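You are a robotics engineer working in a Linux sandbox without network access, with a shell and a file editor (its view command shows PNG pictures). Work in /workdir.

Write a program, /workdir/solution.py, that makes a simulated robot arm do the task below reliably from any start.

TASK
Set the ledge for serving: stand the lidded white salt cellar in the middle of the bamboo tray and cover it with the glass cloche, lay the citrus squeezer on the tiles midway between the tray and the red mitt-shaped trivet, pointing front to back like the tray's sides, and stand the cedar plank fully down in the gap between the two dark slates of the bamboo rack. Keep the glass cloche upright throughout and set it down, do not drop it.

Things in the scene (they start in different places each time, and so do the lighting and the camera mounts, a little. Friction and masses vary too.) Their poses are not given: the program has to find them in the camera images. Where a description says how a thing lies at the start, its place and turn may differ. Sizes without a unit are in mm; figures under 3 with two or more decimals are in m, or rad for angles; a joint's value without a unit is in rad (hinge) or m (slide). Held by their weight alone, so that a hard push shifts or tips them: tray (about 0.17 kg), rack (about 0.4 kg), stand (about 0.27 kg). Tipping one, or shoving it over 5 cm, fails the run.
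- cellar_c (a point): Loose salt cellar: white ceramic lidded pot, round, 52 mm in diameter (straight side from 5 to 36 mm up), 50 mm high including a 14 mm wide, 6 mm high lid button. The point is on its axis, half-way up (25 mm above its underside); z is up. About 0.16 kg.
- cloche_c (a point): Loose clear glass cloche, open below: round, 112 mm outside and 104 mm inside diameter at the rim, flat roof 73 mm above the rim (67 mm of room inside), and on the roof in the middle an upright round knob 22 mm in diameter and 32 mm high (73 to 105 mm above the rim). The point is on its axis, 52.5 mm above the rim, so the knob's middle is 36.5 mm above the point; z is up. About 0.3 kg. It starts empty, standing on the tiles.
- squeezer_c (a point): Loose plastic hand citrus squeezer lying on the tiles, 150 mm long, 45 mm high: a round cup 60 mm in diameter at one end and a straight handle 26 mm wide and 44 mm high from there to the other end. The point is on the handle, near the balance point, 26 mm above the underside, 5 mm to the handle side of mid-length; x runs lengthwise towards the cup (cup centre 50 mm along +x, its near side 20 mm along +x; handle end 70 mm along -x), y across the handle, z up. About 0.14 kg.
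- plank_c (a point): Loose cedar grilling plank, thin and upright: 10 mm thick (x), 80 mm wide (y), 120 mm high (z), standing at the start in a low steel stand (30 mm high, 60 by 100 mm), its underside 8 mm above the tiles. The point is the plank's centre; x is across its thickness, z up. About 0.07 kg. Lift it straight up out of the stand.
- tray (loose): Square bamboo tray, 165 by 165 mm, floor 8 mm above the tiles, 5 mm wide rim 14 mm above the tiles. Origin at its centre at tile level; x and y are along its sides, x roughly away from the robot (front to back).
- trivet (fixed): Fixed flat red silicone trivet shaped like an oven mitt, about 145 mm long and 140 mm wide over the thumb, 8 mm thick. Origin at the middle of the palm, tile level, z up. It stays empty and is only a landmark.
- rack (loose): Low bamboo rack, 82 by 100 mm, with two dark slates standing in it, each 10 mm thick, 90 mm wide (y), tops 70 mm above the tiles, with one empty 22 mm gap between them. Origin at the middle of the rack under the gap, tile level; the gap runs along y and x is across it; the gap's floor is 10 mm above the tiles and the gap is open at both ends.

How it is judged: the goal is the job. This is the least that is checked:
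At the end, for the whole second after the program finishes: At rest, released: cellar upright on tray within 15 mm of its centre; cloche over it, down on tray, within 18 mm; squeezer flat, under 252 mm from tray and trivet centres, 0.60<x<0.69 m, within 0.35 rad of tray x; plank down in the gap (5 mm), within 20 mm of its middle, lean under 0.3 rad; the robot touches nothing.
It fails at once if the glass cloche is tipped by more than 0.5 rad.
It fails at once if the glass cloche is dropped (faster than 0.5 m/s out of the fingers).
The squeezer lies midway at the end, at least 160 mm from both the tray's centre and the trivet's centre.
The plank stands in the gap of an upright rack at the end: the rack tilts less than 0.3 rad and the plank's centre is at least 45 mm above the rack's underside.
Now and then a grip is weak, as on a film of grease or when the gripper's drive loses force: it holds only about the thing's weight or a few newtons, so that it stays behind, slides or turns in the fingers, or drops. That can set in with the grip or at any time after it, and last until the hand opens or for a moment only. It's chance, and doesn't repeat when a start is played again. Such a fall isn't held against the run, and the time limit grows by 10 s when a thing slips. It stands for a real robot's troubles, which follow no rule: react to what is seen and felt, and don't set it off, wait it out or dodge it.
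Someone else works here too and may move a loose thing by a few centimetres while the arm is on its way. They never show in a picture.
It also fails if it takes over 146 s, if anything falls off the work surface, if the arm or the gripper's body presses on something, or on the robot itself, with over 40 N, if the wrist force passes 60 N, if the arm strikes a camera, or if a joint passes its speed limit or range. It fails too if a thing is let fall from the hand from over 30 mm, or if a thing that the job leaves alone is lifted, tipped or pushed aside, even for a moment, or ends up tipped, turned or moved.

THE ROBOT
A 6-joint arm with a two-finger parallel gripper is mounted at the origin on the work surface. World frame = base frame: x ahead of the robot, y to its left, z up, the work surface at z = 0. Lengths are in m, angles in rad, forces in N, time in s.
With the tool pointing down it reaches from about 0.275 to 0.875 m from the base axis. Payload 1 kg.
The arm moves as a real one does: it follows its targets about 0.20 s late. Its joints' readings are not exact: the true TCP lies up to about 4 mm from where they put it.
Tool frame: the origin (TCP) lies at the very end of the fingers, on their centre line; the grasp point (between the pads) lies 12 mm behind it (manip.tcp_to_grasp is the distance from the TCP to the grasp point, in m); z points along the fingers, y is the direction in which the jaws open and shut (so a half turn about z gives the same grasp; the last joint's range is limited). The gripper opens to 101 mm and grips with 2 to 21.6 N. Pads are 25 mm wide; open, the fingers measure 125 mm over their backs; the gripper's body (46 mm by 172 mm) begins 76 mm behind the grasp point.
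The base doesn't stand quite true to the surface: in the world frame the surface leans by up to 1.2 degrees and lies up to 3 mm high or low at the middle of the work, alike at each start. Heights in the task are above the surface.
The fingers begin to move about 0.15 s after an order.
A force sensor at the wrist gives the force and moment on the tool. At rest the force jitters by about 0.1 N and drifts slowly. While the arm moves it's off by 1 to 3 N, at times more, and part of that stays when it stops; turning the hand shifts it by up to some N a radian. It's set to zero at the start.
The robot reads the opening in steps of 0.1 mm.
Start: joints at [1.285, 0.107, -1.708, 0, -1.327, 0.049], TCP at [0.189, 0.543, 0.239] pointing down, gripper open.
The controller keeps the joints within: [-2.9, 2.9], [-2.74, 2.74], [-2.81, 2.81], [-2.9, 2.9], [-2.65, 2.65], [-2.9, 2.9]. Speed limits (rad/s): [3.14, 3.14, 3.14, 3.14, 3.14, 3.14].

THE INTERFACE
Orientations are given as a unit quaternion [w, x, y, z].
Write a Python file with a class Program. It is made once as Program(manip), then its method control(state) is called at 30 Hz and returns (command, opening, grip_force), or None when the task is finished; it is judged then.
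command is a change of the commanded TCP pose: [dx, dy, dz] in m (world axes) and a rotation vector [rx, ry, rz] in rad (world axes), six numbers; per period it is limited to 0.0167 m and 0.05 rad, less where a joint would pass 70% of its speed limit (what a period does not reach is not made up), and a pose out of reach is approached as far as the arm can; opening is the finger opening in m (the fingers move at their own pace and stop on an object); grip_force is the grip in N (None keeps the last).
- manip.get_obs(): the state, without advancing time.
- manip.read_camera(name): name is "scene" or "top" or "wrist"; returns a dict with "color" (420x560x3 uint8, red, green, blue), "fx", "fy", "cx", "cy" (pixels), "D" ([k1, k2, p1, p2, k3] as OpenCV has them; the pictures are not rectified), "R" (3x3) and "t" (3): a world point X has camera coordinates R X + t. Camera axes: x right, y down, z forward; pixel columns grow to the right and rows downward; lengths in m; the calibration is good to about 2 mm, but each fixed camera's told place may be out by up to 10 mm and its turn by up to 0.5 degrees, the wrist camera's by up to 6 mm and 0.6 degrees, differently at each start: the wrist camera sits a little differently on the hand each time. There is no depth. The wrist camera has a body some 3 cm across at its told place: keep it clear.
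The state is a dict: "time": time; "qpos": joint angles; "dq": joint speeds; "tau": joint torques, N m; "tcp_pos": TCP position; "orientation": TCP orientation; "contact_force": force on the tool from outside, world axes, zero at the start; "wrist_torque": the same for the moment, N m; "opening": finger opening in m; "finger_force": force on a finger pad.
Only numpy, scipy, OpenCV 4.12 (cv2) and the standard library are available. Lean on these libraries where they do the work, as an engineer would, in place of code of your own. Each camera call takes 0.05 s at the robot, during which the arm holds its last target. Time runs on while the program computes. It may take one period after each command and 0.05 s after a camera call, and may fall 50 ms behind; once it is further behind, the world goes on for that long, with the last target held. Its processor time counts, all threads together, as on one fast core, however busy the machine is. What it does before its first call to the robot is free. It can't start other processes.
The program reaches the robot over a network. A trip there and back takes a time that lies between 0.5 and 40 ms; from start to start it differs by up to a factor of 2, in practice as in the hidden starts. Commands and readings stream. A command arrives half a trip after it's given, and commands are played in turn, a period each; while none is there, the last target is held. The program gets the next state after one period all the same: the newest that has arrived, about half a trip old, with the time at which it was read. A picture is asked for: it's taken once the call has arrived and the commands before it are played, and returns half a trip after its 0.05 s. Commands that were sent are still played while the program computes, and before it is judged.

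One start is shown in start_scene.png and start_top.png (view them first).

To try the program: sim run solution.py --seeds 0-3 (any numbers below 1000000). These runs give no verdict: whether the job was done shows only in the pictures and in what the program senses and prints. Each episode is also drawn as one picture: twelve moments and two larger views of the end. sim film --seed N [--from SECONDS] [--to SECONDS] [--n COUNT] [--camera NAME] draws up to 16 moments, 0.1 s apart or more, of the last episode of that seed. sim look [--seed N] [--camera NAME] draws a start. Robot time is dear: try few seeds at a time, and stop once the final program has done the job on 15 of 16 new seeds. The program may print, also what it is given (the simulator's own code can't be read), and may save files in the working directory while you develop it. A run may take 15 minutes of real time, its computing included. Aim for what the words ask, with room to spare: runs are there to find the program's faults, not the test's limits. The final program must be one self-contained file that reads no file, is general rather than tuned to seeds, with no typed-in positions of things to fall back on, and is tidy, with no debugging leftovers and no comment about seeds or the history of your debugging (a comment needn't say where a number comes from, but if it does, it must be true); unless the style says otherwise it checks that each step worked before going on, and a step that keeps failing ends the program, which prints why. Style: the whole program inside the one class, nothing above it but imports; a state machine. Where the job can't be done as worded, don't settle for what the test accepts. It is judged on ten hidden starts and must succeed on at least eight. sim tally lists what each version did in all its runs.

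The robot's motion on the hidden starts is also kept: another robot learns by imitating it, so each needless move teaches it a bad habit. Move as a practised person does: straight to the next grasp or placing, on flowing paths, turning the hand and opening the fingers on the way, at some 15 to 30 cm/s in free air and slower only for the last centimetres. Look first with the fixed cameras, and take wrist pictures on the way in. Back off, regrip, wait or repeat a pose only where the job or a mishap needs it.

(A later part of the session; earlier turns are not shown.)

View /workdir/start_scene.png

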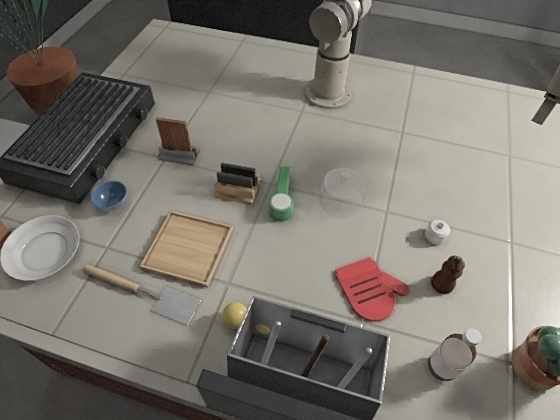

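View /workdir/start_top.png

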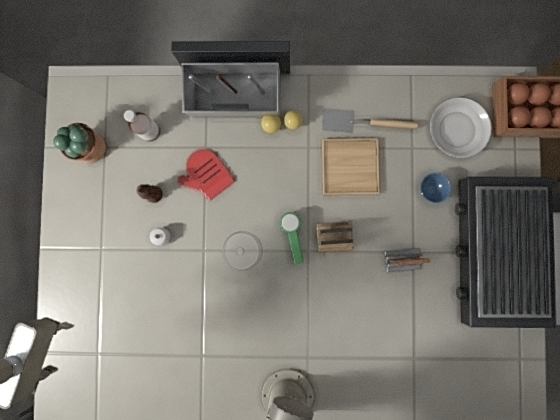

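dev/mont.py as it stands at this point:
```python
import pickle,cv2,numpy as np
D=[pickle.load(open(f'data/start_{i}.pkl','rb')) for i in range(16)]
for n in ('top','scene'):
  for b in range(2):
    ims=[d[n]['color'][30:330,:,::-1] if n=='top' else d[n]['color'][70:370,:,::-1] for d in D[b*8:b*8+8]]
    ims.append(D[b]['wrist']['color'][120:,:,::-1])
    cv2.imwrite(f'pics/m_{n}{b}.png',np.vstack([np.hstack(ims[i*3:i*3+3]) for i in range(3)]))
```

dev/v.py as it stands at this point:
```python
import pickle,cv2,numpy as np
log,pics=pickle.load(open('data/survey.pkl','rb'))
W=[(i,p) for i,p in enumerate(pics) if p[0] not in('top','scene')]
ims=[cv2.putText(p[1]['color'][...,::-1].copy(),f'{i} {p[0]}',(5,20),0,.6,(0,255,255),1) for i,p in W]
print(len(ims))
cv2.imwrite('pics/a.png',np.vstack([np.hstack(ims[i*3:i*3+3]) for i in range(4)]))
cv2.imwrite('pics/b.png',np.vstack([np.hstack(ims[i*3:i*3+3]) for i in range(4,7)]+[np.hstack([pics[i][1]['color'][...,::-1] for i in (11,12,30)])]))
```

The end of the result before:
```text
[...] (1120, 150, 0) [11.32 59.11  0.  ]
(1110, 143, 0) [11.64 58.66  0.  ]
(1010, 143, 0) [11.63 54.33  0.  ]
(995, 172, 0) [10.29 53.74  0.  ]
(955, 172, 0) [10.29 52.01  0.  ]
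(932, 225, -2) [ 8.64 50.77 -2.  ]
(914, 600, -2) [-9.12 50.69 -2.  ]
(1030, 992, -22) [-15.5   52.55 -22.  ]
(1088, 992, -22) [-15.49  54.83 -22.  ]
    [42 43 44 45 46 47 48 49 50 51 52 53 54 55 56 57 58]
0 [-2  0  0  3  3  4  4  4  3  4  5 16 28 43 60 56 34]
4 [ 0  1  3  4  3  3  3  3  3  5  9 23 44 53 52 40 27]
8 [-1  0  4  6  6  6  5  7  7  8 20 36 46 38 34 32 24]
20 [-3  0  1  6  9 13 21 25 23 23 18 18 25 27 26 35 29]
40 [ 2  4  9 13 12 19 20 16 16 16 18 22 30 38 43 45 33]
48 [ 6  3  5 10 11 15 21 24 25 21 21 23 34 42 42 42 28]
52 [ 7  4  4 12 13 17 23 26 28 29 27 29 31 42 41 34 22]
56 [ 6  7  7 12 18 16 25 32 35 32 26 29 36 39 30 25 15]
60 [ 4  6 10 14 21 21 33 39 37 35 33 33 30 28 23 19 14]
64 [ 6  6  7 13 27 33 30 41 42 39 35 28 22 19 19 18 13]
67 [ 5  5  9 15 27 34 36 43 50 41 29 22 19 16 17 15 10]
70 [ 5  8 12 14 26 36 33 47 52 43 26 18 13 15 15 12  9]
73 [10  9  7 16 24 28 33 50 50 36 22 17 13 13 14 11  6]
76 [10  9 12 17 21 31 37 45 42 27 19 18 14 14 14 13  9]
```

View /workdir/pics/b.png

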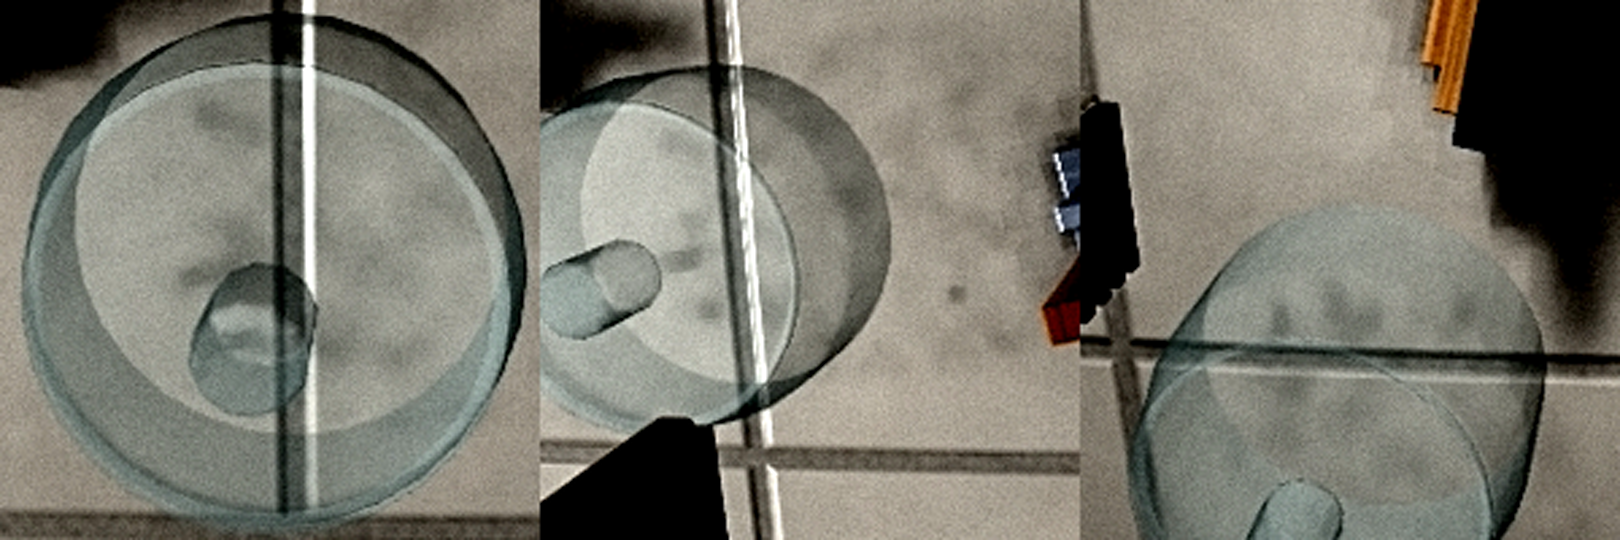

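```bash
cd /workdir; cat > solution.py <<'E'
from collections import deque
from types import SimpleNamespace

import cv2
import numpy as np
from scipy.spatial.transform import Rotation


class Program:
    """Sets the ledge for serving.

    A state machine; each state is a method that yields one command per period
    and returns the next state:

        survey -> choose -> reach -> grip -> carry -> release -> choose ... -> inspect

    A step that goes wrong leads to recover, which looks again and returns to choose.

    Everything is worked out in the surface frame (z = 0 on the tiles). A thing's
    pose is (x, y, yaw) and the hand's is (x, y, z, yaw), fingers pointing down.
    """

    PERIOD = 1 / 30
    START_TCP = (0.189, 0.543, 0.2385)
    SURFACE = (0.0018, 0.0182, -0.005)  # tiles at z = a x + b y + c, measured by touch
    FULL_OPENING = 0.101
    GRIP_FORCE = 21.0
    CRUISE, APPROACH, LANDING, CREEP = 0.28, 0.11, 0.045, 0.015  # m/s
    ACCELERATION = 0.7
    METRIC = np.array([1, 1, 1, 0.2])  # a radian of yaw counts as 0.2 m of path
    MARGIN = 0.02  # kept above whatever the hand passes over
    MAX_TRIES = 5
    FAINT = {"grey": 0.008, "warm": 0.012, "green": 0.015}  # gradient of a faint edge
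    MATCH = 0.4  # least outline score that counts as a sighting

    # half: half extents in x and y; top: height at rest; symmetry: the turn that leaves
    # it looking the same (0 if round); colour: the channel in which it stands out.
    THINGS = {
        "tray": SimpleNamespace(half=(0.083, 0.083), top=0.014, symmetry=np.pi / 2, colour="warm"),
        "squeezer": SimpleNamespace(half=(0.08, 0.03), top=0.045, symmetry=2 * np.pi, colour="green"),
        "rack": SimpleNamespace(half=(0.041, 0.05), top=0.07, symmetry=np.pi, colour="warm"),
        "plank": SimpleNamespace(half=(0.006, 0.04), top=0.129, symmetry=np.pi, colour="warm"),
        "cellar": SimpleNamespace(half=(0.026, 0.026), top=0.05, symmetry=0, colour=None),
        "cloche": SimpleNamespace(half=(0.056, 0.056), top=0.105, symmetry=0, colour=None),
    }
    # width: between the pads; opening: on the way in; height: of the thing itself;
    # hold: fingertips above its underside.
    GRASPS = {
        "cellar": SimpleNamespace(width=0.052, opening=0.085, height=0.05, hold=0.009),
        "cloche": SimpleNamespace(width=0.022, opening=0.06, height=0.105, hold=0.079),
        "squeezer": SimpleNamespace(width=0.026, opening=0.06, height=0.045, hold=0.016),
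        "plank": SimpleNamespace(width=0.01, opening=0.05, height=0.12, hold=0.085),
    }

    def __init__(self, manip):
        cv2.setNumThreads(1)
        self.manip = manip
        self.level = Rotation.from_rotvec([self.SURFACE[1], -self.SURFACE[0], 0])
        self.origin = np.array([0, 0, self.SURFACE[2]])
        self.shapes = self.build_shapes()
        self.lens_maps = {}
        self.mount_error = np.zeros(3)  # of the wrist camera, tool frame
        grid = np.mgrid[0.15:0.88:0.004, -0.7:0.7:0.004, 0:1].reshape(3, -1).T
        self.reachable = grid[abs(np.hypot(grid[:, 0], grid[:, 1]) - 0.56) < 0.28]

        self.pose = {}  # where each thing is believed to be
        self.surveyed = {}  # where the fixed cameras first put it
        self.survey_error = {}  # what the wrist camera then had to add
        self.clutter = np.zeros((0, 3))
        self.job = None
        self.tries = dict.fromkeys(self.GRASPS, 0)
        self.held_width = None

        self.hand = self.aim = None  # measured and commanded pose
        self.opening = self.FULL_OPENING
        self.lift_forces = deque(maxlen=20)
        self.machine = self.run()

    def control(self, state):
        self.state = state
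        self.tool = self.level.inv() * Rotation.from_quat(state["orientation"], scalar_first=True)
        ahead = self.tool.apply([1, 0, 0])
        self.hand = np.r_[self.to_surface(state["tcp_pos"]), np.arctan2(ahead[1], ahead[0])]
        if self.aim is None:
            self.aim = np.r_[self.to_surface(self.START_TCP), self.hand[3]]
        self.hand[3] = self.aim[3] + self.wrap(self.hand[3] - self.aim[3], 2 * np.pi)
        self.lift_forces.append(state["contact_force"][2])
        command = next(self.machine, None)
        return None if command is None else (command, self.opening, self.GRIP_FORCE)

    def run(self):
        state = self.survey
        while state is not None:
            outcome = state()
            state = outcome if outcome is None or callable(outcome) else (yield from outcome)

    # ---------------------------------------------------------------- states

    def survey(self):
        """Find everything with the fixed cameras and calibrate the wrist camera."""
        self.calibrate_wrist()
        views = [self.look("top"), self.look("scene")]
        for name in ("trivet", *self.THINGS):
            pose = self.find_trivet(views[0]) if name == "trivet" else self.find(name, views)
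            if pose is None:
                return self.give_up(f"the {name} is nowhere to be seen")
            self.pose[name] = self.surveyed[name] = pose
        self.clutter = self.find_clutter(views)
        return self.choose

    def choose(self):
        """Take up the first part of the job that is not done."""
        todo = [name for name in self.GRASPS if not self.in_place(name)]
        if not todo:
            return self.inspect
        self.job = todo[0]
        if self.job == "cellar" and min(self.apart("cloche", n) for n in ("cellar", "tray")) < 0.08:
            self.job = "cloche"
        if self.job == "squeezer" and "plank" in todo:
            grasp = self.grasp_pose(0.0)
            if self.least_height(grasp, self.tops(["plank"]), 0.01) > grasp[2]:
                self.job = "plank"
        self.tries[self.job] += 1
        if self.tries[self.job] > self.MAX_TRIES:
            return self.give_up(f"the {self.job} is not in place after {self.MAX_TRIES} tries")
        return self.reach

    def reach(self):
        """Bring the open fingers round the thing, following it with the wrist camera."""
        name, grasp = self.job, self.GRASPS[self.job]
        yaw = self.grasp_yaw()
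        entry = self.floor(name, self.pose[name]) + grasp.height + self.MARGIN
        outcome = yield from self.travel(lambda: self.grasp_pose(yaw), entry, name, grasp.opening)
        if outcome == "touched" and self.hand[2] < self.grasp_pose(yaw)[2] + 0.006:
            yield self.move_to(self.aim + [0, 0, 0.002, 0])
        elif outcome != "arrived":
            return self.mishap(f"could not reach the {name} ({outcome})")
        return self.grip

    def grip(self):
        """Shut the fingers and check that they stop at the thing's width."""
        self.opening = 0.0
        widths = deque(maxlen=3)
        for _ in range(50):
            yield self.move_to(self.aim)
            widths.append(self.state["opening"])
            if len(widths) == 3 and np.ptp(widths) < 0.0005 and self.state["finger_force"] > 1:
                break
        if abs(widths[-1] - self.GRASPS[self.job].width) > 0.005:
            return self.mishap(f"the fingers missed the {self.job}")
        self.held_width = widths[-1]
        return self.carry

    def carry(self):
        """Take the thing to its place and lower it until it is felt to stand."""
        name, grasp, yaw = self.job, self.GRASPS[self.job], self.aim[3]
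        yaw = self.place_yaw(yaw)
        landmark, rim = {"cellar": ("tray", 0.014), "cloche": ("tray", 0.058),
                         "squeezer": (None, 0.0), "plank": ("rack", 0.07)}[name]
        if name == "cloche" and not self.in_place("cellar"):
            landmark = None
        entry = rim + grasp.height + 0.005
        outcome = yield from self.travel(lambda: self.place_pose(yaw), entry, landmark)
        if outcome == "arrived":
            outcome = yield from self.touch_down()
        slid = self.hand[2] - self.place_pose(yaw)[2]
        if outcome == "touched" and slid < grasp.height - grasp.hold:
            return self.release
        if outcome == "slipped":
            return self.mishap(f"the {name} slipped from the fingers")
        self.say(f"could not set the {name} down ({outcome})")
        self.tries[name] += 1
        return self.carry if self.tries[name] <= self.MAX_TRIES else self.give_up("no tries left")

    def release(self):
        """Let go and see where the thing stands."""
        name, width = self.job, self.held_width
        self.held_width = None
        self.opening = self.GRASPS[name].opening
        yield from self.wait(1.0, lambda: self.state["opening"] > width + 0.004)
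        turn = self.wrap(self.pose[name][2] - self.target(name)[2], np.pi)
        self.pose[name] = np.r_[self.hand[:2], self.pose[name][2] - turn]
        if not self.sight(name, self.look("wrist"), 0.02):
            return self.mishap(f"the {name} is not seen where it was put")
        return self.choose

    def recover(self):
        """Open the hand, rise clear and find the thing again."""
        name = self.job
        self.held_width = None
        self.opening = self.GRASPS[name].opening
        yield from self.wait(1.0, lambda: self.state["opening"] > self.opening - 0.01)
        yield from self.rise(self.THINGS[name].top + 0.06)
        yield from self.wait(0.3)
        if not self.sight(name, self.look("wrist")):
            pose = self.find(name, [self.look("scene"), self.look("wrist"), self.look("top")])
            if pose is None:
                return self.give_up(f"the {name} is lost")
            self.pose[name] = pose
        return self.choose

    def inspect(self):
        """Lift the hand away and check the whole job with the fixed cameras."""
        yield from self.rise(self.THINGS[self.job].top + 0.06)
        yield from self.wait(0.2)
        views = [self.look("top"), self.look("scene")]
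        self.say("the ledge is set")
        return None

    def mishap(self, reason):
        self.say(reason)
        return self.recover

    def give_up(self, reason):
        self.say(f"stopping: {reason}")

    def say(self, text):
        print(f"{self.state['time']:5.1f} s: {text}")

    # ---------------------------------------------------------------- the job

    def target(self, name):
        """The pose that a thing should end in."""
        if name == "cellar":
            return self.pose["tray"]
        if name == "cloche":
            if not self.in_place("cellar"):
                return self.surveyed["cloche"]
            return (self.pose["tray"] + self.pose["cellar"]) / 2
        if name == "plank":
            return self.pose["rack"]
        x, y, _ = (self.pose["tray"] + self.pose["trivet"] + self.survey_bias()) / 2
        return np.array([x, y, self.pose["tray"][2]])

    def in_place(self, name):
        error = self.pose[name] - self.target(name)
        turned = self.THINGS[name].symmetry and abs(self.wrap(error[2], np.pi)) > 0.2
        return np.hypot(*error[:2]) < (0.016 if self.THINGS[name].symmetry else 0.011) and not turned

    def survey_bias(self):
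        """The fixed cameras' common error, as far as the wrist camera has shown it."""
        return np.median(list(self.survey_error.values()) or [np.zeros(3)], axis=0) * [1, 1, 0]

    def apart(self, one, other):
        return np.hypot(*(self.pose[one] - self.pose[other])[:2])

    def floor(self, name, pose):
        """Height of a thing's underside at the given pose."""
        if name == "plank":
            return 0.009
        if name in self.GRASPS and "tray" in self.pose:
            return 0.008 * (np.hypot(*(pose - self.pose["tray"])[:2]) < 0.08)
        return 0.0

    def hand_pose(self, pose, yaw):
        """The hand's pose for the job's thing at a pose, turned as little as it can be from yaw."""
        name = self.job
        if self.THINGS[name].symmetry:
            yaw += self.wrap(pose[2] + (np.pi / 2 if name == "plank" else 0) - yaw, np.pi)
        return np.r_[pose[:2], self.floor(name, pose) + self.GRASPS[name].hold, yaw]

    def grasp_pose(self, yaw):
        return self.hand_pose(self.pose[self.job], yaw)

    def place_pose(self, yaw):
        return self.hand_pose(self.target(self.job), yaw)

    def grasp_yaw(self):
        """Prefer the camera outwards or, with the plank, on the side that leads to the rack."""
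        if self.job == "plank":
            way = self.pose["rack"] - self.pose["plank"]
            return self.best_yaw(self.grasp_pose, np.arctan2(way[1], way[0]))
        return self.best_yaw(self.grasp_pose, self.aim[3] / 2)

    def place_yaw(self, yaw):
        if self.THINGS[self.job].symmetry:
            return self.best_yaw(self.place_pose, yaw)
        return self.best_yaw(self.place_pose, yaw / 2)

    def best_yaw(self, pose_at, preferred):
        """The yaw nearest the preferred one that suits the last joint and clears the neighbours."""
        obstacles = self.obstacles(self.job)

        def cost(pose):
            wound = abs(pose[3] - np.arctan2(pose[1], pose[0])) > 2.6
            tight = sum(self.least_height(pose, obstacles, gap) > pose[2] for gap in (0.01, 0.025, 0.04))
            return 100 * wound + (1 if self.THINGS[self.job].symmetry else 2) * tight + abs(pose[3] - preferred)

        return min((pose_at(preferred + turn) for turn in np.linspace(-2, 2, 17)), key=cost)[3]

    def tops(self, names):
        """Points that cover the tops of the named things."""
        square = np.mgrid[-1:1:7j, -1:1:7j, 1:2].reshape(3, -1).T
        disc = square[np.hypot(square[:, 0], square[:, 1]) < 1.1]
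        clouds = []
        for name in names:
            thing, (x, y, yaw) = self.THINGS[name], self.pose[name]
            points = (square if thing.symmetry else disc) * [*thing.half, thing.top]
            clouds.append(points @ self.about_z(yaw).T + [x, y, 0])
        return np.vstack(clouds)

    def obstacles(self, but=None):
        return np.vstack([self.clutter, self.tops(n for n in self.THINGS if n not in (but, "tray"))])

    def least_height(self, pose, obstacles, gap):
        """The lowest TCP height at which the hand and its load clear the obstacles within a gap."""
        # Each part is (centre x, centre y, half x, half y, underside above the TCP).
        parts = [(0, 0, 0.013, self.GRASPS[self.job].opening / 2 + 0.012, 0),
                 (0, 0, 0.023, 0.086, 0.087),
                 (0.066, -0.023, 0.02, 0.02, 0.128)]
        if self.held_width:
            half = self.THINGS[self.job].half
            parts.append((0, 0, max(half), min(half), -self.GRASPS[self.job].height))
        x, y, z = ((obstacles - [*pose[:2], 0]) @ self.about_z(pose[3])).T
        return max(z[(abs(x - cx) < hx + gap) & (abs(y - cy) < hy + gap)].max(initial=0) - under
                   for cx, cy, hx, hy, under in parts)

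    # ---------------------------------------------------------------- motion

    def move_to(self, aim):
        step, self.aim = aim - self.aim, aim.copy()
        return np.r_[self.level.apply(step[:3]), self.level.apply([0, 0, step[3]])]

    def wait(self, seconds, until=lambda: False):
        for _ in range(round(seconds / self.PERIOD)):
            if until():
                break
            yield self.move_to(self.aim)

    def rise(self, height):
        start, lift = self.aim, max(height - self.aim[2], 0)
        for u in np.linspace(0, 1, int(65 * np.sqrt(lift)) + 1)[1:]:
            yield self.move_to(start + [0, 0, lift * u * u * (3 - 2 * u), 0])

    def arch(self, start, end, entry):
        """A path up, across and down with rounded corners, upright below the entry height."""
        across = (end - start) * [1, 1, 0, 1]
        span = np.linalg.norm(across * self.METRIC) + 1e-9
        obstacles = self.obstacles(self.job if self.held_width else None)
        stations = np.linspace(0, 1, int(span / 0.025) + 2)
        need = self.MARGIN + np.array([self.least_height(start + u * across, obstacles, 0.02) for u in stations])
        if self.held_width:
            need[0] = max(need[0], self.GRASPS[self.job].height + (0.035 if self.job == "plank" else 0.015))
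        bend, t = min(0.5, 0.08 / span), np.linspace(0, 1, 16)
        u = np.r_[bend * t ** 2, 1 - bend * (1 - t) ** 2]
        leave, enter = max(start[2], need[0] - 0.01), max(entry + 0.015, need[-1])
        while True:
            first, second = max(leave + 0.035 * (leave > start[2]), start[2]), enter + 0.04
            slope = bend * (second - first)
            z = np.r_[(1 - t) ** 2 * leave + 2 * t * (1 - t) * first + t ** 2 * (first + slope),
                      (1 - t) ** 2 * (second - slope) + 2 * t * (1 - t) * second + t ** 2 * enter]
            short = (need - np.interp(stations, u, z))[1:]
            if short.max() <= 0:
                break
            where = stations[1 + short.argmax()]
            leave, enter = leave + 0.005 * (1 - where), enter + 0.005 * where
        path = start + u[:, None] * across
        path[:, 2] = z
        return np.vstack([start, path, end])

    def travel(self, goal, entry, watch=None, opening=None):
        """Fly an arch to goal(), correcting it from wrist pictures of the watched thing.

        The hand goes below the entry height only when lined up with a fresh sighting.
        Returns "arrived", "touched", "slipped" or "unseen".
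        """
        planned = goal()
        path = self.arch(self.aim, planned, entry)
        marks = np.r_[0, np.linalg.norm(np.diff(path, axis=0) * self.METRIC, axis=1).cumsum()]
        gate = marks[-1] - (entry - planned[2])
        looks = [gate - 0.085, gate - 0.035, gate - 0.004] if watch else []
        shift, drift = np.zeros(4), np.zeros(4)
        along = speed = 0.0
        seen, cleared, waited = not watch, False, 0
        while along < marks[-1]:
            if self.slipped():
                return "slipped"
            if self.touching(4.0 if cleared else 12.0):
                yield from self.ease_off()
                return "touched"
            if opening and along > marks[1] + 0.02:
                self.opening = opening
            if looks and along >= looks[0] or waited % 10 == 9 and not cleared:
                looks = looks[1:]
                seen = self.sight(watch, self.look("wrist"))
            error = goal() - planned - shift
            limit = min(self.CRUISE, self.braking(gate - along, self.APPROACH),
                        self.braking(marks[-1] - along, self.CREEP))
            if self.held_width:
                limit = min(limit, self.braking(marks[-1] - 0.02 - along, self.LANDING))
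            if not cleared:
                lined_up = seen and np.linalg.norm(error * self.METRIC) < 0.004
                cleared = lined_up and along >= gate and not looks
                if not lined_up:
                    limit = min(limit, self.braking(gate - along, 0))
                    waited += along >= gate
                if waited > 45:
                    return "unseen"
            speed = min(limit, speed + self.ACCELERATION * self.PERIOD)
            along += speed * self.PERIOD
            drift += (80 * error - 16 * drift) * self.PERIOD
            shift += drift * self.PERIOD
            yield self.move_to(shift + [np.interp(along, marks, axis) for axis in path.T])
        return "arrived"

    def braking(self, distance, final_speed):
        return np.sqrt(final_speed ** 2 + self.ACCELERATION * max(distance, 0))

    def touch_down(self):
        for _ in range(round(0.014 / self.CREEP / self.PERIOD)):
            if self.slipped():
                return "slipped"
            if self.touching(2.0):
                yield from self.ease_off()
                return "touched"
            yield self.move_to(self.aim - [0, 0, self.CREEP * self.PERIOD, 0])
        return "nothing underneath"

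    def ease_off(self):
        """Take back the part of a descent that the arm has not made yet."""
        for lift in np.diff(np.linspace(0, np.clip(self.hand[2] - self.aim[2], 0, 0.03), 3)):
            yield self.move_to(self.aim + [0, 0, lift, 0])

    def touching(self, force):
        recent = list(self.lift_forces)
        return min(recent[-2:]) - np.median(recent) > force

    def slipped(self):
        return bool(self.held_width) and self.state["opening"] < self.held_width - 0.005

    # ---------------------------------------------------------------- finding things

    def look(self, camera):
        """Take a picture, rectify it and put its camera in the surface frame."""
        shot = self.manip.read_camera(camera)
        K = np.array([[shot["fx"], 0, shot["cx"]], [0, shot["fy"], shot["cy"]], [0, 0, 1]])
        if camera not in self.lens_maps:
            size = shot["color"].shape[1::-1]
            self.lens_maps[camera] = cv2.initUndistortRectifyMap(K, shot["D"], None, K, size, cv2.CV_32FC1)
        image = cv2.remap(shot["color"], *self.lens_maps[camera], cv2.INTER_LINEAR,
                          borderMode=cv2.BORDER_REPLICATE)
        view = SimpleNamespace(image=image, focal=shot["fx"], matrix=K @ shot["R"] @ self.level.as_matrix(),
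                               eye=self.to_surface(-shot["R"].T @ shot["t"]), gradients={},
                               free=np.ones(image.shape[:2], np.float32))
        if camera == "wrist":
            view.eye += self.tool.apply(self.mount_error)
            if self.job:
                self.mask_hand(view)
        return view

    def calibrate_wrist(self):
        """Find how the wrist camera sits on the hand from where it sees the open finger pads."""
        view = self.look("wrist")
        view.eye = self.tool.inv().apply(view.eye - self.hand[:3])
        view.matrix = view.matrix @ self.tool.as_matrix()
        shifts = np.mgrid[-10:11, -10:11, -6:7:2].reshape(3, -1).T / 1000
        scores = self.scores(view, "pads", (np.eye(3), np.zeros(3)), shifts, 2.0)
        self.mount_error = -self.refine(view, "pads", lambda shift: (np.eye(3), shift), shifts[scores.argmax()])
        self.hand_view = SimpleNamespace(eye=view.eye + self.mount_error, matrix=view.matrix)

    def mask_hand(self, view):
        """Blank out the fingers, and what they hold, in a wrist picture."""
        jaw = 500 * self.state["opening"]
        solids = [np.vstack([self.box((-14, 14), (side * (jaw - 2), side * (jaw + 11)), (1,)),
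                             self.box((-16, 18), (side * jaw, side * (jaw + 18)), (-70,))]) for side in (-1, 1)]
        if self.held_width and self.job in ("cellar", "plank"):
            body = self.shapes[self.job][0][0][:, [1, 0, 2]]
            solids.append(body * [1.1, 1.15, -1] + [0, 0, self.GRASPS[self.job].hold])
            if self.job == "plank":
                solids.append(self.box((-43, 43), (-6, 6), (0, 90)))
        for solid in solids:
            cv2.fillConvexPoly(view.free, cv2.convexHull(self.project(self.hand_view, solid).astype(np.int32)), 0)

    def sight(self, name, view, span=0.06):
        """Update a thing's pose from a wrist picture; False if it is not seen near its last place."""
        turns = np.linspace(-0.3, 0.3, 7) if self.THINGS[name].symmetry else [0]
        pose, score = self.search(view, name, self.pose[name], span, turns)
        if score < self.MATCH:
            return False
        if name == "tray" and self.in_place("cellar"):
            self.pose["cellar"] = self.pose["cellar"] + (pose - self.pose["tray"]) * [1, 1, 0]
        self.pose[name] = pose
        if np.hypot(*(pose - self.surveyed[name])[:2]) < 0.025:
            self.survey_error[name] = pose - self.surveyed[name]
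        return True

    def find(self, name, views):
        """Scan the first view for a thing, and keep the candidate that all views like best."""
        thing, view, spots = self.THINGS[name], views[0], self.reachable
        tint = self.channel(view.image, thing.colour or "green", 1.5)
        tint = cv2.dilate(tint - np.median(tint[::8, ::8]), np.ones((9, 9) if thing.colour else (21, 21)))
        tint = self.pixels(view, tint, spots + [0, 0, thing.top * 0.7])
        spots = spots[tint > 0.12] if thing.colour else spots[tint < 0.3]
        if not len(spots):
            return None
        yaws = self.wrap(np.arange(0, thing.symmetry, np.pi / 20), thing.symmetry) if thing.symmetry else [0]
        scores = np.array([self.scores(view, name, self.frame(name, np.r_[0, 0, yaw]), spots, 1.0, 0.5)
                           for yaw in yaws])
        best, candidates = scores.max(axis=0), []
        for _ in range(5):
            i = best.argmax()
            best[np.linalg.norm(spots - spots[i], axis=1) < 0.02] = -1
            pose, score = self.search(view, name, np.r_[spots[i, :2], yaws[scores[:, i].argmax()]], 0.005)
            second = max(self.search(other, name, pose, 0.035)[1] for other in views[1:])
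            candidates.append(((score + second) / 2, pose))
        score, pose = max(candidates, key=lambda candidate: candidate[0])
        self.cands = candidates
        return pose if score > 0.25 else None

    def find_trivet(self, view):
        """The middle of the palm: the largest red patch, with the thumb opened away."""
        grid = np.mgrid[0.2:0.9:0.003, -0.6:0.6:0.003, 0.008:1].squeeze().transpose(1, 2, 0)
        red, green, blue = np.moveaxis(self.pixels(view, view.image, grid).astype(float), 2, 0)
        mask = ((red > 1.7 * green) & (red > 50) & (green < 1.25 * blue)).astype(np.uint8)
        mask = cv2.morphologyEx(mask, cv2.MORPH_CLOSE, np.ones((5, 5)))
        mask = cv2.morphologyEx(mask, cv2.MORPH_OPEN, cv2.getStructuringElement(cv2.MORPH_ELLIPSE, (25, 25)))
        count, labels, stats, _ = cv2.connectedComponentsWithStats(mask)
        if count < 2:
            return None
        return grid[labels == 1 + stats[1:, cv2.CC_STAT_AREA].argmax()].mean(axis=0) * [1, 1, 0]

    def find_clutter(self, views):
        """Tops of the other things about: columns that look unlike the tiles from both cameras."""
        grid = np.mgrid[0.25:0.9:0.012, -0.65:0.65:0.012, 0.02:0.2:0.01].transpose(1, 2, 3, 0)
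        solid = np.ones(grid.shape[:3], bool)
        for view in views:
            grey, warm, green = (plane - np.median(self.pixels(view, plane, self.reachable[::20]))
                                 for plane in (self.channel(view.image, name, 1.0) for name in self.FAINT))
            unlike = ((grey < -0.6) | (np.hypot(warm, green) > 0.25)).astype(np.uint8)
            solid &= self.pixels(view, cv2.dilate(unlike, np.ones((3, 3))), grid) > 0
        layers = np.logical_and.accumulate(solid | np.roll(solid, -2, axis=2), axis=2).sum(axis=2)
        points = grid[:, :, 0][layers > 1] + np.outer(layers[layers > 1] - 1, [0, 0, 0.01])
        for name, thing in self.THINGS.items():
            points = points[np.hypot(*(points - self.pose[name]).T[:2]) > np.hypot(*thing.half) + 0.025]
        return points

    # ---------------------------------------------------------------- outline matching

    def build_shapes(self):
        """Each shape is a list of convex parts: (points, channel, contrast, samples on the outline).

        Contrast is 1 or -1 if the part is higher or lower in the channel than its surround, else 0.
        """
        box, lathe = self.box, self.lathe
        studs = box((-9, 9), (50.7,), (-22, -2))
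        return {
            "cellar": [(lathe([(22, 0), (26, 5), (26, 36), (24, 40), (10, 44)]), "grey", 0, 48),
                       (lathe([(7, 50)]), "grey", 0, 20)],
            "cloche": [(lathe([(56, 0), (56, 48), (50, 72)]), "grey", 0, 48),
                       (lathe([(56, 0)]), "grey", 0, 32),
                       (lathe([(50, 71)]), "grey", 0, 20),
                       (lathe([(11, 73), (11, 104)]), "grey", 0, 24)],
            "squeezer": [(box((-70, 22), (-13, 13), (2, 43)), "green", 1, 48),
                         (lathe([(27, 0), (30, 6), (30, 40)], 50), "green", 1, 24),
                         (lathe([(24, 45)], 50), "green", -1, 24)],
            "plank": [(box((-5, 5), (-40, 40), (22, 120)), "warm", 1, 56),
                      (box((-5, 5), (-40, 40), (120,)), "grey", 0, 32)],
            "tray": [(box((-82.5, 82.5), (-82.5, 82.5), (0, 14)), "warm", 1, 80)],
            "rack": [(box((-41, 41), (-50, 50), (0, 10)), "warm", 1, 56),
                     (box((11, 21), (-45, 45), (70,)), "grey", 0, 32),
                     (box((-21, -11), (-45, 45), (70,)), "grey", 0, 32)],
            "pads": [(box((-13.1, 10.6), (-54.5, -51.7), (-25, 0)), "grey", -1, 60),
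                     (np.vstack([box((-13.1, 10.6), (51.8, 54), (-25, 0)), studs]), "grey", -1, 60)],
        }

    @staticmethod
    def box(xs, ys, zs):
        """Corners of a box given in mm."""
        return np.array([(x, y, z) for x in xs for y in ys for z in zs]) / 1000

    @staticmethod
    def lathe(profile, x=0):
        """Points on an upright round body whose profile is (radius, height) pairs in mm."""
        angles = np.linspace(0, 2 * np.pi, 40, endpoint=False)
        return np.array([(x + r * np.cos(a), r * np.sin(a), z) for r, z in profile for a in angles]) / 1000

    def frame(self, name, pose):
        return self.about_z(pose[2]), np.array([pose[0], pose[1], self.floor(name, pose)])

    def search(self, view, name, guess, span, turns=(0,)):
        """The best pose within a span of the guess, and its score."""
        pixel = np.linalg.norm(view.eye - [*guess[:2], 0.04]) / view.focal
        step, blur = max(0.0025, 1.4 * pixel), 2.0 if pixel < 0.0015 else 1.0
        n = int(span / step)
        shifts = np.mgrid[-n:n + 1, -n:n + 1, 0:1].reshape(3, -1).T * step
        shifts = shifts[np.linalg.norm(shifts, axis=1) <= span]
        scores = np.array([self.scores(view, name, self.frame(name, guess + [0, 0, turn]), shifts, blur,
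                                       0.5 if len(turns) > 1 else 1) for turn in turns])
        turn, shift = np.unravel_index(scores.argmax(), scores.shape)
        pose = guess + shifts[shift] + [0, 0, turns[turn]]
        free = [1, 1, bool(self.THINGS[name].symmetry)]
        pose = self.refine(view, name, lambda p: self.frame(name, p * free), pose)
        return pose, self.scores(view, name, self.frame(name, pose), np.zeros((1, 3)), 1.0, 2)[0]

    def scores(self, view, shape, frame, shifts, blur, density=1):
        """How well the picture's edges run along the shape's outline (at most 1), for each shift."""
        if len(shifts) > 4000:
            return np.concatenate([self.scores(view, shape, frame, half, blur, density) for half in
                                   np.array_split(shifts, 2)])
        middle = shifts.mean(axis=0)
        moves = ((shifts - middle) @ view.matrix.T).astype(np.float32).T[:, :, None]
        total = visible = count = 0
        for solid, channel, contrast, samples in self.shapes[shape]:
            points, normals = self.outline(view, solid @ frame[0].T + frame[1] + middle, int(samples * density))
            x, y, depth = ((points - view.eye) @ view.matrix.T).astype(np.float32).T[:, None] + moves
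            x, y = x / depth, y / depth
            gx, gy = cv2.split(cv2.remap(self.gradient(view, channel, blur), x, y, cv2.INTER_NEAREST))
            across, energy = gx * normals[:, 0] + gy * normals[:, 1], gx * gx + gy * gy
            fit = contrast * across / np.sqrt(energy + 1) if contrast else (2 * across ** 2 - energy) / (energy + 1)
            total += fit.sum(axis=1)
            visible += cv2.remap(view.free, x, y, cv2.INTER_NEAREST).sum(axis=1)
            count += len(points)
        return total / np.maximum(visible, 0.6 * count)

    def refine(self, view, shape, frame_of, values):
        """Adjust the values that place a shape until its outline lies on the nearest edges."""
        for reach in (5, 3, 2):
            steps = np.arange(-reach, reach + 0.1, 0.5)
            rotation, position = frame_of(values)
            nudged = [frame_of(values + nudge) for nudge in 1e-5 * np.eye(len(values))]
            rows = []
            for solid, channel, contrast, samples in self.shapes[shape]:
                points, normals = self.outline(view, solid @ rotation.T + position, 2 * samples)
                pixels, local = self.project(view, points), (points - position) @ rotation
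                probes = (pixels[:, None] + steps[:, None] * normals[:, None]).astype(np.float32)
                edge = cv2.remap(self.gradient(view, channel, 1.0), probes, None, cv2.INTER_CUBIC)
                edge = (edge * normals[:, None]).sum(axis=2)
                edge = (np.maximum(edge * contrast, 0) if contrast else abs(edge)) * np.exp(-(steps / reach) ** 2 / 2)
                offset, peak = steps[edge.argmax(axis=1)], edge.max(axis=1) ** 2
                slopes = [((self.project(view, local @ r.T + p) - pixels) * normals).sum(axis=1) / 1e-5
                          for r, p in nudged]
                rows.append(np.column_stack([offset, peak / (peak + 1) * (abs(offset) < reach), *slopes]))
            rows = np.vstack(rows)
            offset, trust, slopes, change = rows[:, 0], rows[:, 1], rows[:, 2:], np.zeros(len(values))
            for scale in (2, 1.5, 1, 1):
                weight = np.sqrt(trust / (1 + ((offset - slopes @ change) / scale) ** 2))
                change = np.linalg.lstsq(slopes * weight[:, None], offset * weight, rcond=1e-3)[0]
            values = values + change
        return values

    def outline(self, view, solid, count):
        """Evenly spaced points on a convex solid's outline, and their inward normals in the picture."""
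        pixels = self.project(view, solid)
        hull = cv2.convexHull(pixels.astype(np.float32), returnPoints=False).ravel()
        after = np.roll(hull, -1)
        sides = pixels[after] - pixels[hull]
        lengths = np.hypot(*sides.T) + 1e-9
        ends = lengths.cumsum()
        at = (np.arange(count) + 0.5) * ends[-1] / count
        i = np.searchsorted(ends, at)
        back = ((ends[i] - at) / lengths[i])[:, None]
        normals = sides[i, ::-1] * [-1, 1] / lengths[i, None]
        return solid[hull[i]] * back + solid[after[i]] * (1 - back), normals.astype(np.float32)

    def gradient(self, view, channel, blur):
        """A channel's gradient, in units of a faint edge."""
        if (channel, blur) not in view.gradients:
            plane = self.channel(view.image, channel, blur) * (blur / 8 / self.FAINT[channel])
            view.gradients[channel, blur] = cv2.merge([cv2.Sobel(plane, -1, 1, 0) * view.free,
                                                       cv2.Sobel(plane, -1, 0, 1) * view.free])
        return view.gradients[channel, blur]

    @staticmethod
    def channel(image, name, blur):
        """Log brightness, or a colour difference that shade leaves alone."""
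        red, green, blue = cv2.split(cv2.GaussianBlur(image.astype(np.float32), (0, 0), blur))
        grey = (red + green + blue) / 3 + 10
        if name == "grey":
            return cv2.log(grey)
        return (red - blue if name == "warm" else green - red) / grey

    # ---------------------------------------------------------------- geometry

    @staticmethod
    def project(view, points):
        rays = (points - view.eye) @ view.matrix.T
        return rays[..., :2] / rays[..., 2:]

    def pixels(self, view, plane, points):
        """The values of a picture where the points appear in it."""
        at = np.clip(self.project(view, points).round(), 0, np.array(plane.shape[1::-1]) - 1).astype(int)
        return plane[at[..., 1], at[..., 0]]

    def to_surface(self, point):
        return self.level.inv().apply(point - self.origin)

    @staticmethod
    def about_z(angle):
        return cv2.Rodrigues(np.array([0.0, 0.0, angle]))[0]

    @staticmethod
    def wrap(angle, period):
        return (angle + period / 2) % period - period / 2
E
cat > dev/t2.py <<'E'
import pickle,time,sys;sys.path.insert(0,'.')
from solution import *
np.set_printoptions(precision=1,suppress=True,linewidth=220)
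def draw(p,v,name,fr,im,k=1):
    for P,ch,sg,n in p.shapes[name]:
        for q in p.project(v,p.outline(v,P@fr[0].T+fr[1],n)[0]): cv2.circle(im,tuple(np.round((q+.5)*k-.5).astype(int).tolist()),k//2,(0,255,255),-1)
if __name__=='__main__':
  ims=[];H=[];A=[]
  for i in range(40):
    d=pickle.load(open(f'data/start_{i}.pkl','rb'))
    p=Program(SimpleNamespace(read_camera=lambda n:d[n]));p.machine=iter([]);p.control(d['state'])
    f=p.find;S=[]
    def ff(n,v):
        r=f(n,v);c=sorted(p.cands,key=lambda c:-c[0]);o=[x[0] for x in c if np.hypot(*(x[1]-c[0][1])[:2])>.012]+[0];S.append('%s %.2f/%.2f'%(n[:3],c[0][0],o[0]));return r
    p.find=ff;t=time.process_time();p.survey();print(i,'%.2f'%(time.process_time()-t),p.mount_error*1e3,*S,len(p.clutter))
    v=p.look('top');im=v.image[...,::-1].copy()
    for n in p.THINGS:
        if n in p.pose:draw(p,v,n,p.frame(n,p.pose[n]),im)
    cv2.circle(im,tuple(p.project(v,p.pose['trivet']).astype(int).tolist()),2,(255,255,0),-1);ims.append(im[105:305,105:465])
    h=np.zeros((56,110),'u1')
    for x,y,z in p.clutter:h[round((.9-x)/.012),round((.65-y)/.012)]=z*1250
    H.append(cv2.applyColorMap(cv2.resize(h,None,fx=4,fy=4,interpolation=0),cv2.COLORMAP_JET))
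    if len(p.pose)==7:A.append([*p.pose.values(),p.target('squeezer'),[p.apart('tray','trivet')/2,0,0]])
  A=np.array(A)*1e3
  for j,n in enumerate([*p.pose,'mid','half']):print(n,A[:,j].min(0),A[:,j].max(0))
  cv2.imwrite('pics/a.png',np.vstack([np.hstack(ims[i*5:i*5+5]) for i in range(8)]))
  cv2.imwrite('pics/b.png',np.vstack([np.hstack(H[i*3:i*3+3]) for i in range(4)]))
E
OPENBLAS_NUM_THREADS=1 python3 dev/t2.py
```

View /workdir/pics/a.png

View /workdir/pics/b.png

```text
0 1.48 [ 3.9 -1.5  2.8] tra 0.83/0.40 squ 0.72/0.42 rac 0.72/0.61 pla 0.62/0.61 cel 0.65/0.53 clo 0.68/0.38 792
1 1.60 [3.5 4.5 1.2] tra 0.95/0.76 squ 0.71/0.47 rac 0.69/0.53 pla 0.79/0.57 cel 0.70/0.58 clo 0.57/0.41 800
2 1.30 [ 6.2  0.5 -4.6] tra 0.96/0.73 squ 0.74/0.46 rac 0.75/0.61 pla 0.82/0.54 cel 0.58/0.57 clo 0.77/0.39 916
3 1.34 [ 1.8  1.2 -0.4] tra 0.96/0.00 squ 0.73/0.44 rac 0.78/0.56 pla 0.79/0.56 cel 0.59/0.57 clo 0.41/0.36 782
4 1.46 [-0.1 -0.2 -5.6] tra 0.81/0.49 squ 0.68/0.41 rac 0.75/0.61 pla 0.83/0.81 cel 0.57/0.49 clo 0.53/0.42 831
5 1.14 [-4.  -1.2 -2. ] tra 0.95/0.00 squ 0.74/0.42 rac 0.68/0.50 pla 0.87/0.53 cel 0.85/0.54 clo 0.57/0.41 894
6 1.48 [ 1.  -1.5  5. ] tra 0.96/0.00 squ 0.72/0.43 rac 0.73/0.65 pla 0.54/0.40 cel 0.58/0.54 clo 0.54/0.43 752
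7 1.63 [0.5 2.3 3.3] tra 0.96/0.74 squ 0.75/0.43 rac 0.65/0.56 pla 0.82/0.46 cel 0.65/0.51 clo 0.56/0.45 887
8 1.25 [2.2 2.6 2.1] tra 0.95/0.00 squ 0.71/0.39 rac 0.75/0.56 pla 0.53/0.50 cel 0.59/0.54 clo 0.44/0.40 637
9 1.42 [ 0.6 -2.2  2. ] tra 0.96/0.41 squ 0.71/0.43 rac 0.85/0.67 pla 0.83/0.62 cel 0.57/0.56 clo 0.66/0.42 870
10 1.30 [ 4.6  4.  -3.8] tra 0.96/0.00 squ 0.69/0.41 rac 0.76/0.49 pla 0.81/0.62 cel 0.56/0.55 clo 0.55/0.43 818
11 1.34 [ 5.3 -1.6 -1.8] tra 0.96/0.78 squ 0.75/0.46 rac 0.64/0.61 pla 0.62/0.50 cel 0.58/0.56 clo 0.58/0.43 793
12 1.40 [-1.4  0.8  4.6] tra 0.96/0.73 squ 0.74/0.45 rac 0.70/0.58 pla 0.79/0.51 cel 0.76/0.43 clo 0.60/0.32 809
13 1.35 [ 0.6 -2.8  3.2] tra 0.96/0.55 squ 0.71/0.44 rac 0.81/0.72 pla 0.84/0.59 cel 0.68/0.56 clo 0.71/0.39 693
14 1.52 [ 3.1 -1.1  1.8] tra 0.95/0.00 squ 0.72/0.45 rac 0.69/0.62 pla 0.66/0.58 cel 0.71/0.50 clo 0.63/0.45 882
15 1.62 [-0.1  5.8  3.8] tra 0.94/0.72 squ 0.72/0.48 rac 0.68/0.62 pla 0.83/0.57 cel 0.69/0.59 clo 0.65/0.39 736
16 1.39 [3.9 1.4 3.7] tra 0.96/0.76 squ 0.72/0.44 rac 0.71/0.61 pla 0.86/0.46 cel 0.68/0.59 clo 0.56/0.45 729
17 1.25 [-2.8  1.4  4.6] tra 0.95/0.00 squ 0.74/0.50 rac 0.71/0.48 pla 0.87/0.50 cel 0.62/0.55 clo 0.65/0.39 819
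18 1.28 [ 3.8 -0.6  4.8] tra 0.95/0.44 squ 0.75/0.51 rac 0.68/0.63 pla 0.83/0.65 cel 0.63/0.44 clo 0.34/0.33 833
  0.0 s: stopping: the trivet is nowhere to be seen
19 0.07 [ 2.9  4.5 -3.3] 0
Traceback (most recent call last):
  File "/workdir/dev/t2.py", line 19, in <module>
    cv2.circle(im,tuple(p.project(v,p.pose['trivet']).astype(int).tolist()),2,(255,255,0),-1);ims.append(im[105:305,105:465])
                                    ~~~~~~^^^^^^^^^^
KeyError: 'trivet'
```

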